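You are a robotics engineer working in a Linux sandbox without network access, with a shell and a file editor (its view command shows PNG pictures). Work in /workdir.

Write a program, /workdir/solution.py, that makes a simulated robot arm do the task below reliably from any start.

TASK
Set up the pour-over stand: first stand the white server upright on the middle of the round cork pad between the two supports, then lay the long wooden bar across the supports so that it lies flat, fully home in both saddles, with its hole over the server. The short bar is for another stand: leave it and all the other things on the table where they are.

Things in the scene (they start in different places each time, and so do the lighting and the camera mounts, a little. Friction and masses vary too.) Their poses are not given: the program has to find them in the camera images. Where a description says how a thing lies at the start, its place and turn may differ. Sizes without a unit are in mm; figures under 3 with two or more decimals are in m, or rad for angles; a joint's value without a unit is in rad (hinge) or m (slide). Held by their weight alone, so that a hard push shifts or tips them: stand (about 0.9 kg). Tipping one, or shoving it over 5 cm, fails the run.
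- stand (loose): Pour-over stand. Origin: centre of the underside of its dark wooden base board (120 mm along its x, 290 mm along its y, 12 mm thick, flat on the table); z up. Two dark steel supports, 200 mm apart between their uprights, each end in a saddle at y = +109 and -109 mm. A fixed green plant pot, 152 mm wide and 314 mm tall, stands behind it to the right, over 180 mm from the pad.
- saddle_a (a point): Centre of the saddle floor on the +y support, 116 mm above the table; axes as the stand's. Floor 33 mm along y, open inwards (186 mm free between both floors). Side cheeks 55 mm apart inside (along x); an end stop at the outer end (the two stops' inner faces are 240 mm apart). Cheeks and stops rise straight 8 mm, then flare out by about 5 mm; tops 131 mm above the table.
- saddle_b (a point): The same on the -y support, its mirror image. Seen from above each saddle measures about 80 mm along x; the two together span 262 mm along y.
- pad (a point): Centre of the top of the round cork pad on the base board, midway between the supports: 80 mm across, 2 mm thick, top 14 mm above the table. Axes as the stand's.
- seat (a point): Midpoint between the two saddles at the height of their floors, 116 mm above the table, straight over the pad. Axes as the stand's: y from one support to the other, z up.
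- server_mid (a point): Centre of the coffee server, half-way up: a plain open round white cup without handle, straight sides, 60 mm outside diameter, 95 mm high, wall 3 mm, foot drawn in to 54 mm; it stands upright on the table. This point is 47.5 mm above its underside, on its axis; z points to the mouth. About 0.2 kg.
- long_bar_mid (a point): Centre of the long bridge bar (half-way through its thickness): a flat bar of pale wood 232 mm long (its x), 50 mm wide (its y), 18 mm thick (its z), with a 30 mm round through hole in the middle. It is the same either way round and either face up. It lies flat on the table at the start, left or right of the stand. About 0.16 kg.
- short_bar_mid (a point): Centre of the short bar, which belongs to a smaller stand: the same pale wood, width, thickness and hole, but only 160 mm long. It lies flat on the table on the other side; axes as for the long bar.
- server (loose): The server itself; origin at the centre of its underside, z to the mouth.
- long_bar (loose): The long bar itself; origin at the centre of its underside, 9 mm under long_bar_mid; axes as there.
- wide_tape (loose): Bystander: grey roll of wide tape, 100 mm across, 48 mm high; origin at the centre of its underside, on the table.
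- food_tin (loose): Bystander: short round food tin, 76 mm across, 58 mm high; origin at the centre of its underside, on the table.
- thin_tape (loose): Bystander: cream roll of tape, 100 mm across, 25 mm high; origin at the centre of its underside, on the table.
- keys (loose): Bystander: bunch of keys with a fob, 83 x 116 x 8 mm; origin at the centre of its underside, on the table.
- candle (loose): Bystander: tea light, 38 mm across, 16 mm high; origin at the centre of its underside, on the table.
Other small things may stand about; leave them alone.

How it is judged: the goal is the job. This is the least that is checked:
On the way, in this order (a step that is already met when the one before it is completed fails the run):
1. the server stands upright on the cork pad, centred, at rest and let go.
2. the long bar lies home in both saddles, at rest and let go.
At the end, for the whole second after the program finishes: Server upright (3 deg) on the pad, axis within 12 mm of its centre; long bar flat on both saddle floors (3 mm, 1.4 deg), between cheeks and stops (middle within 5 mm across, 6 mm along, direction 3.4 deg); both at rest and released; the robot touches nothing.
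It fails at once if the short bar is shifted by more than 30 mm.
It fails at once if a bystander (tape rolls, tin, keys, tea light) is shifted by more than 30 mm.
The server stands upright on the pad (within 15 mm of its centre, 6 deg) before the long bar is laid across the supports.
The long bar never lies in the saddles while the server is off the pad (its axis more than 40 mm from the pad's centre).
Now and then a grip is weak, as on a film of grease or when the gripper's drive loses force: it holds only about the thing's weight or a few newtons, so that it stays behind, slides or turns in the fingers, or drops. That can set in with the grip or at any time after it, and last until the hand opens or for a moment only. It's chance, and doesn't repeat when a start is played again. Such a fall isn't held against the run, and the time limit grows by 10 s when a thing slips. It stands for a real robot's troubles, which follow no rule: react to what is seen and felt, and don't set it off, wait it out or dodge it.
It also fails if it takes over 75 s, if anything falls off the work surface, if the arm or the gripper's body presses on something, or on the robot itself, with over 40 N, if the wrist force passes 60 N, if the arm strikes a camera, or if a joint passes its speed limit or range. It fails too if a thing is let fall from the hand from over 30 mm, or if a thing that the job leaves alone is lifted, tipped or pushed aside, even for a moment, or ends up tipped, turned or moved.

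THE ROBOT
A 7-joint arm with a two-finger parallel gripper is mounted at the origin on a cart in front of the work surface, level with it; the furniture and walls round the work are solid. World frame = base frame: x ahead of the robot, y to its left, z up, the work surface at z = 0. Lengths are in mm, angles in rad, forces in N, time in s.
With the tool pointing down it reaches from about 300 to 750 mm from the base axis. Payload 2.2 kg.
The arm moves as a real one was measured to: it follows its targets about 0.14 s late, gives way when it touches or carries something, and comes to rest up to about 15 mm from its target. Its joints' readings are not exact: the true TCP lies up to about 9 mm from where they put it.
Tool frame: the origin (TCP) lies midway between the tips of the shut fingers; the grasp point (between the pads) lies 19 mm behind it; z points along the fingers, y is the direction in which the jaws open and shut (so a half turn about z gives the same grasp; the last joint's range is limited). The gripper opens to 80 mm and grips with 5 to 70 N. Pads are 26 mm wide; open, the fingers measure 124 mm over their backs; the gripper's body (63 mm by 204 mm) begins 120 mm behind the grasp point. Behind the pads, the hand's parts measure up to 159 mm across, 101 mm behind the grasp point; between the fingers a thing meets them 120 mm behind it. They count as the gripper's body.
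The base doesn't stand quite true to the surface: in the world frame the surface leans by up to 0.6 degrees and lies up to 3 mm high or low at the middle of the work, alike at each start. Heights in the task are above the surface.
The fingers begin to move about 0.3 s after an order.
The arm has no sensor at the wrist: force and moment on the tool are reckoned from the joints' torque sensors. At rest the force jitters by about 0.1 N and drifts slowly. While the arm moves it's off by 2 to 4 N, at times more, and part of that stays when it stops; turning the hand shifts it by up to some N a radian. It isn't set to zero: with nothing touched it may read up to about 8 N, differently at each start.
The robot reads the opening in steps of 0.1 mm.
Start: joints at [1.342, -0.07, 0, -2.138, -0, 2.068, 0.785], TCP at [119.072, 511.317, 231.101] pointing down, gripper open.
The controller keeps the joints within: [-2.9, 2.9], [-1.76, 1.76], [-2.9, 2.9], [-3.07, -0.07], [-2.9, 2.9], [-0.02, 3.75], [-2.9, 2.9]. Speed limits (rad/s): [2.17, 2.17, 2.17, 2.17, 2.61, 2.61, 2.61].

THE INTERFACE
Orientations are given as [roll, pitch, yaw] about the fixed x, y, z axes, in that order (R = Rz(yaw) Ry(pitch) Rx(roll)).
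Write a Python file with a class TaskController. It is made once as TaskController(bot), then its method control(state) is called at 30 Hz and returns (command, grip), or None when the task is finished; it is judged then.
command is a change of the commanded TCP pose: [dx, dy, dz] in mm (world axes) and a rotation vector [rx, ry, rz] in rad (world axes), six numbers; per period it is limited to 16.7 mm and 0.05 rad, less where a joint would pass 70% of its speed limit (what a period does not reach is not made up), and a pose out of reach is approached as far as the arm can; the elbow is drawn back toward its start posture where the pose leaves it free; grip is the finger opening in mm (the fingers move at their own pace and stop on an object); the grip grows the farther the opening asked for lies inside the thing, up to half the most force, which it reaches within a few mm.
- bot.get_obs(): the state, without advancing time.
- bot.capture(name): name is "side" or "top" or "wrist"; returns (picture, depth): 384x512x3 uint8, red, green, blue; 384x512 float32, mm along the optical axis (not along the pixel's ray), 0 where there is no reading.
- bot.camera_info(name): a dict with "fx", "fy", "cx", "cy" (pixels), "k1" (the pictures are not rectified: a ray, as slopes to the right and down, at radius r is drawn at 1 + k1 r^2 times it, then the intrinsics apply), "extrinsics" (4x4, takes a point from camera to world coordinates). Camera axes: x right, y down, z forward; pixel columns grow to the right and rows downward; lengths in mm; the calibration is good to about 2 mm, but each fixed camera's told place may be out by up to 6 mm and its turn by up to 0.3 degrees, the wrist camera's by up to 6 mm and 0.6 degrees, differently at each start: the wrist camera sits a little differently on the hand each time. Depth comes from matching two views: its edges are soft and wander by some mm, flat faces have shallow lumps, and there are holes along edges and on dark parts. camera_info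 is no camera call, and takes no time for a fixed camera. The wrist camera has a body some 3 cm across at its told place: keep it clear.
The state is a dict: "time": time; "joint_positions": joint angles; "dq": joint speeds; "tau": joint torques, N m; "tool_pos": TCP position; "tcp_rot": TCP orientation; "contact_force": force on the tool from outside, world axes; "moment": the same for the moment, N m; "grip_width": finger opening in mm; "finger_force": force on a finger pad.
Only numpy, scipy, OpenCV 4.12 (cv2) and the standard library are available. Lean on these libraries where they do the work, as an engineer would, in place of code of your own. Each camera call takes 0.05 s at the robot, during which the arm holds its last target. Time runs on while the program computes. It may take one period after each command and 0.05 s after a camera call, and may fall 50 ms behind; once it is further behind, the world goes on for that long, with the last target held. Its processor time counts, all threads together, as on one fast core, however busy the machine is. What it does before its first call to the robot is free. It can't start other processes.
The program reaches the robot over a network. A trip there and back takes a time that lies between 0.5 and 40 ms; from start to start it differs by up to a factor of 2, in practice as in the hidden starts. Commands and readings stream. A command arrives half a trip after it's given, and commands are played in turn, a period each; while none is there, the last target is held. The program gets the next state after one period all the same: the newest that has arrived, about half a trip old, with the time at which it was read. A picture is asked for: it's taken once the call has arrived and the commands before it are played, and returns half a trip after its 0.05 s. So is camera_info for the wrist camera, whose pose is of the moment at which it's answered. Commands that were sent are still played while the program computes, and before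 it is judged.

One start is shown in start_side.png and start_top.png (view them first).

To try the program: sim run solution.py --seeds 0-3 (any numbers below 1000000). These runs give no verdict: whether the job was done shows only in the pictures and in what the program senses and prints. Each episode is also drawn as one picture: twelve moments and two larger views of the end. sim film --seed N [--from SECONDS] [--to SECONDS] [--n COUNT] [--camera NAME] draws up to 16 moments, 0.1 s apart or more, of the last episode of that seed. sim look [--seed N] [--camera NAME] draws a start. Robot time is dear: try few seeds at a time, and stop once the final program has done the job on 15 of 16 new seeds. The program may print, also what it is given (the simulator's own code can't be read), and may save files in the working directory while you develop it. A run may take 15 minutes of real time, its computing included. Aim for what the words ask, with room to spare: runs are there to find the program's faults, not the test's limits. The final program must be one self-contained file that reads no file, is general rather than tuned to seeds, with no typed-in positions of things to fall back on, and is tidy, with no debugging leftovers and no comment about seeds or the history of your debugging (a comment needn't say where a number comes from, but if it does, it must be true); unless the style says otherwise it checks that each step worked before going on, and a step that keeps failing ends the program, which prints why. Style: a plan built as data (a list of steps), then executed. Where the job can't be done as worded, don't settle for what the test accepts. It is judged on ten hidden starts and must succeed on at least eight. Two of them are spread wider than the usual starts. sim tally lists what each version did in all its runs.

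View /workdir/start_side.png

View /workdir/start_top.png

```bash
cd /workdir; ls -la; sim --help; sim run --help; sim look --help; sim film --help; nproc; python3 -c "import matplotlib; print(matplotlib.__version__)"
```

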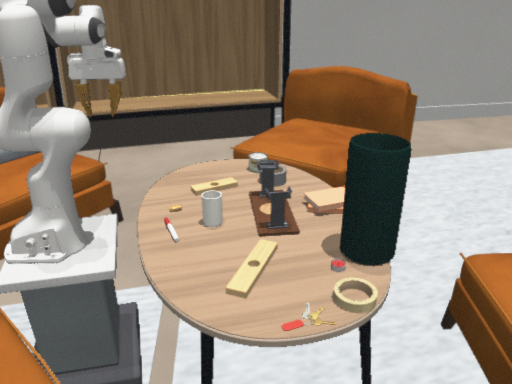

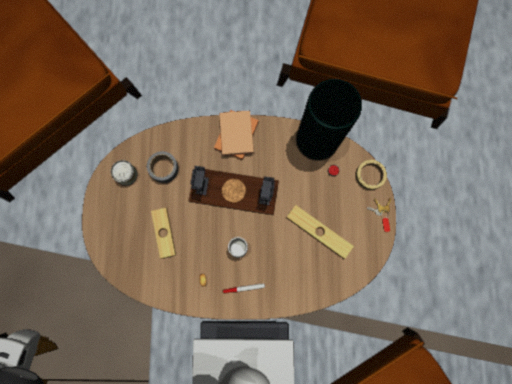

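```text
total 612
drwxr-xr-x  3 agent agent   4096 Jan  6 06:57 .
drwxr-xr-x 23 root  root    4096 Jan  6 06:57 ..
drwxr-xr-x  2 agent agent   4096 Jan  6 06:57 pics
-rw-r--r--  1 agent agent 291286 Jan  1  1970 start_side.png
-rw-r--r--  1 agent agent 318533 Jan  1  1970 start_top.png
usage: sim [-h] {run,look,film,tally} ...

positional arguments:
  {run,look,film,tally}

options:
  -h, --help            show this help message and exit
usage: sim run [-h] [--seeds SEEDS] [--film] program

positional arguments:
  program

options:
  -h, --help     show this help message and exit
  --seeds SEEDS
  --film
usage: sim look [-h] [--seed SEED] [--camera CAMERA]

options:
  -h, --help       show this help message and exit
  --seed SEED
  --camera CAMERA
usage: sim film [-h] [--seed SEED] [--from START] [--to STOP] [--n N]
                [--camera CAMERA]

options:
  -h, --help       show this help message and exit
  --seed SEED
  --from START
  --to STOP
  --n N
  --camera CAMERA
4
Traceback (most recent call last):
  File "<string>", line 1, in <module>
    import matplotlib; print(matplotlib.__version__)
    ^^^^^^^^^^^^^^^^^
ModuleNotFoundError: No module named 'matplotlib'
```

```bash
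cd /workdir; for s in 1 2 3 4 5 6 7 8 9 10 11 12; do sim look --seed $s --camera top; done; sim look --seed 1 --camera wrist; ls pics; sim tally; python3 -V
```

```text
picture: /workdir/pics/look_1.png
picture: /workdir/pics/look_2.png
picture: /workdir/pics/look_3.png
picture: /workdir/pics/look_4.png
picture: /workdir/pics/look_5.png
picture: /workdir/pics/look_6.png
picture: /workdir/pics/look_7.png
picture: /workdir/pics/look_8.png
picture: /workdir/pics/look_9.png
picture: /workdir/pics/look_10.png
picture: /workdir/pics/look_11.png
picture: /workdir/pics/look_12.png
picture: /workdir/pics/look_13.png
look_1.png
look_10.png
look_11.png
look_12.png
look_13.png
look_2.png
look_3.png
look_4.png
look_5.png
look_6.png
look_7.png
look_8.png
look_9.png
no runs yet
Python 3.13.15
```

```bash
cd /workdir; python3 -c "
import cv2,numpy as np
ims=[cv2.imread(f'pics/look_{i}.png') for i in range(1,13)]
print(ims[0].shape)
ims=[cv2.resize(i,(512,384))[60:340,40:450] for i in ims]
cv2.imwrite('m.png',np.vstack([np.hstack(ims[i*4:i*4+4]) for i in range(3)]))"
```

View /workdir/m.png

View /workdir/pics/look_13.png

```text
(384, 512, 3)
```

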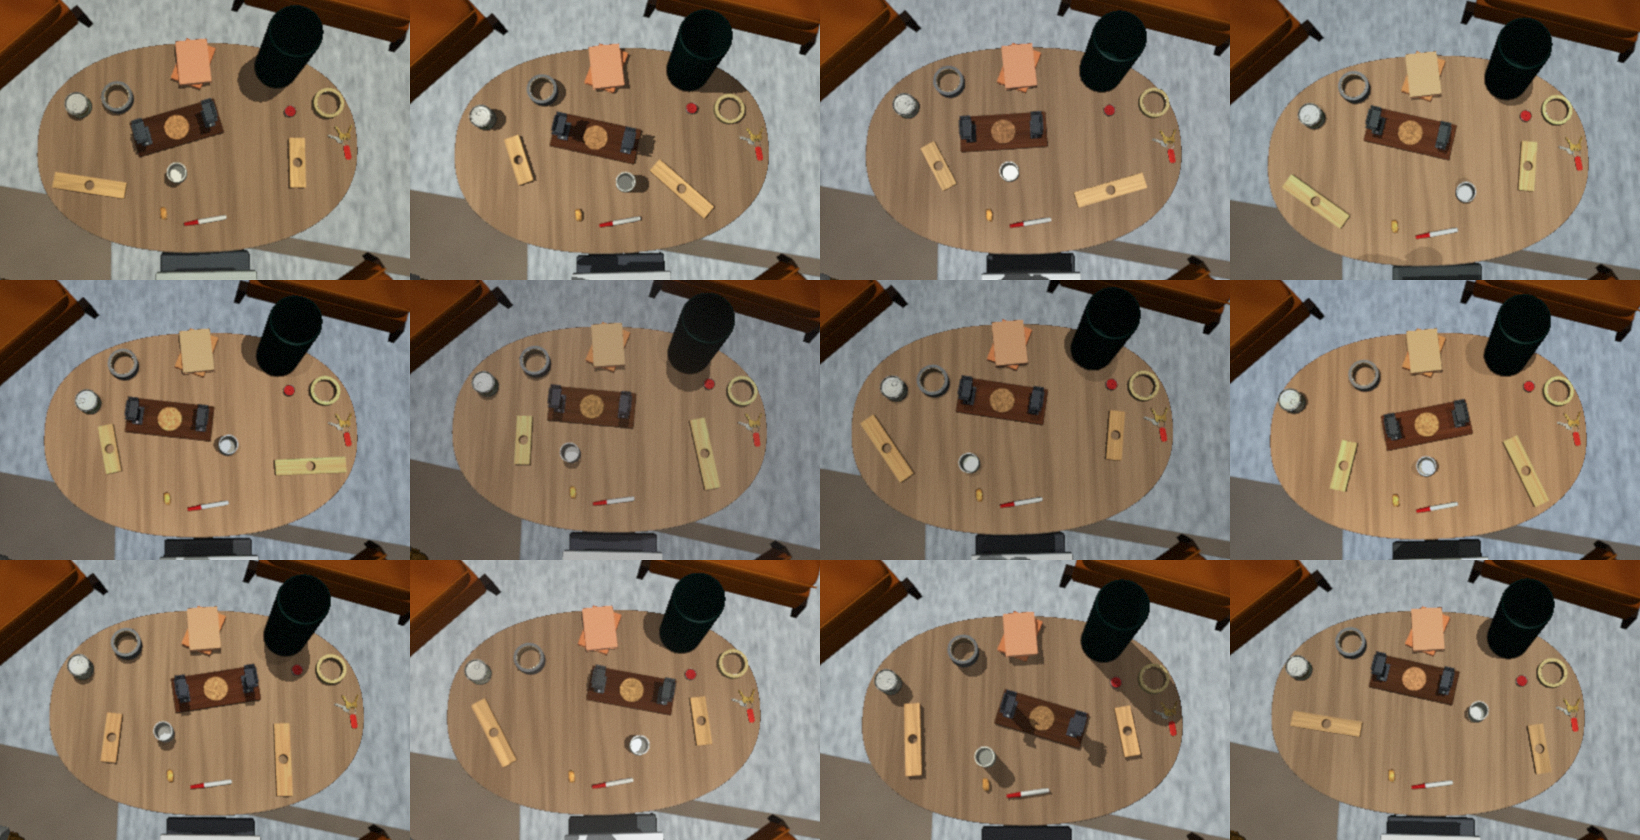

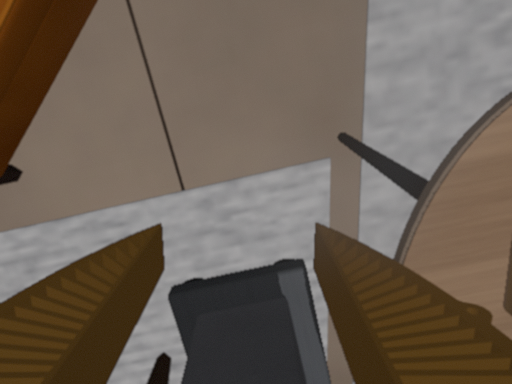

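```bash
cd /workdir; mkdir -p d; cat > probe.py <<'E'
import numpy as np, pickle, time, os
from scipy.spatial.transform import Rotation as Ro
class TaskController:
    def __init__(s,bot):
        s.bot=bot; s.log=[]; s.shots=[]; s.g=s.run(); s.st=bot.get_obs(); print(s.st)
        s.p=np.array(s.st['tool_pos'],float); s.R=Ro.from_euler('xyz',s.st['tcp_rot']); s.grip=80
    def shot(s,n):
        im,d=s.bot.capture(n); i=s.bot.camera_info(n); s.shots.append((n,im,d,i,s.bot.get_obs()))
    def move(s,p,yaw,T,wait=1.2):
        p0=s.p.copy();R0=s.R; rv=(Ro.from_euler('xyz',[np.pi,0,yaw])*R0.inv()).as_rotvec(); n=int(T*30); a0=0
        for k in range(1,n+1):
            t=k/n;a=t**3*(10-15*t+6*t*t); dp=(np.array(p)-p0)*(a-a0); dr=rv*(a-a0);a0=a
            s.p=s.p+dp;s.R=Ro.from_rotvec(dr)*s.R
            yield np.r_[dp,dr]
        for k in range(int(wait*30)): yield np.zeros(6)
    def run(s):
        for n in ['top','side','wrist','top']: s.shot(n); print(n,s.shots[-1][3])
        y0=s.st['tcp_rot'][2]
        yield from s.move([300,350,280],y0*.5,1.5,0)
        yield from s.move([450,0,280],0,2); s.shot('wrist');s.shot('top');s.shot('side')
        yield from s.move([520,0,200],0,1); s.shot('wrist')
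        yield from s.move([520,0,200],1.57,2); s.shot('wrist');s.shot('top');s.shot('side')
        yield from s.move([520,0,200],-1.2,3); s.shot('wrist')
        yield from s.move([420,-250,160],0,2); s.shot('wrist');s.shot('side')
        s.grip=0
        yield from s.move([420,250,160],0,2.5); s.shot('wrist');s.shot('side')
        s.grip=50
        yield from s.move([425,250,160],0,.3)
        yield from s.move([430,250,160],0,.3)
        yield from s.move([430,250,155],0,.3)
        yield from s.move([400,0,160],0,1.5);s.shot('wrist')
    def control(s,st):
        s.st=st; s.log.append((st,s.p.copy(),s.R.as_rotvec(),s.grip))
        c=next(s.g,None)
        if c is None:
            pickle.dump((s.log,s.shots),open(f'd/probe{len(os.listdir("d"))}.pkl','wb')); return None
        return c,s.grip
E
sim run probe.py --seeds 1; ls d
```

```text
seed 1: ran (30.72 s)
  peaks (forces smoothed over 0.04 s; joint_speed as a share of its limit): {'wrist_N': 1.31, 'joint_speed': 0.61}
  printed:
    {'time': 0.0, 'joint_positions': array([ 1.34200094e+00, -6.95640647e-02, -1.26911431e-03, -2.13752931e+00,
            1.79244710e-06,  2.06790647e+00,  7.84997497e-01]), 'dq': array([-0.00222257, -0.00014441,  0.00272902,  0.00217122,  0.00148927,
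            0.00235493,  0.00099672]), 'tau': array([  0.21139355, -27.95749267,   0.26851271,  23.4969943 ,
             0.55707263,   2.79909925,  -0.08299057]), 'tool_pos': array([119.75071092, 511.3416107 , 231.03255645]), 'tcp_rot': array([-3.14150286e+00,  5.88324875e-05,  1.34073655e+00]), 'contact_force': array([-0.41927989, -2.4168539 , -0.43673879]), 'moment': array([-0.09204915,  0.02126904, -0.06646432]), 'finger_force': 0.0, 'grip_width': 80.497}
    top {'fx': 425.2189785842693, 'fy': 425.2189785842693, 'cx': 244.7428487257956, 'cy': 197.27445424619575, 'k1': -0.011734059697549907, 'extrinsics': array([[-1.91038488e-02, -9.88863919e-01,  1.47591304e-01,
             3.67364991e+02],
           [-9.99817177e-01,  1.87749898e-02, -3.62112260e-03,
             7.47221650e+00],
           [ 8.09772269e-04, -1.47633498e-01, -9.89041806e-01,
             1.38355556e+03],
           [ 0.00000000e+00,  0.00000000e+00,  0.00000000e+00,
             1.00000000e+00]])}
    side {'fx': 435.9822936210662, 'fy': 435.9822936210662, 'cx': 258.90962093870996, 'cy': 186.55366323914353, 'k1': -0.11724451626497748, 'extrinsics': array([[ 9.63327067e-01, -1.29989145e-01,  2.34741954e-01,
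             2.69185266e+02],
           [-2.68042000e-01, -4.25653462e-01,  8.64275776e-01,
            -1.14759806e+03],
           [-1.24277437e-02, -8.95500950e-01, -4.44886052e-01,
             6.60106608e+02],
           [ 0.00000000e+00,  0.00000000e+00,  0.00000000e+00,
             1.00000000e+00]])}
    wrist {'fx': 369.51735847663593, 'fy': 369.51735847663593, 'cx': 252.45373629372983, 'cy': 191.9163535871902, 'k1': 0.013440614820138735, 'extrinsics': array([[ 9.73482058e-01, -2.21470300e-01, -5.73026076e-02,
             1.41990328e+02],
           [-2.28762787e-01, -9.41875745e-01, -2.46044038e-01,
             5.82448680e+02],
           [ 5.19510741e-04,  2.52628161e-01, -9.67563302e-01,
             4.16806540e+02],
           [ 0.00000000e+00,  0.00000000e+00,  0.00000000e+00,
             1.00000000e+00]])}
    top {'fx': 425.2189785842693, 'fy': 425.2189785842693, 'cx': 244.7428487257956, 'cy': 197.27445424619575, 'k1': -0.011734059697549907, 'extrinsics': array([[-1.91038488e-02, -9.88863919e-01,  1.47591304e-01,
             3.67364991e+02],
           [-9.99817177e-01,  1.87749898e-02, -3.62112260e-03,
             7.47221650e+00],
           [ 8.09772269e-04, -1.47633498e-01, -9.89041806e-01,
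             1.38355556e+03],
           [ 0.00000000e+00,  0.00000000e+00,  0.00000000e+00,
             1.00000000e+00]])}
seed 1 drawn, picture: /workdir/pics/film_1_1.png
1 run
probe0.pkl
```

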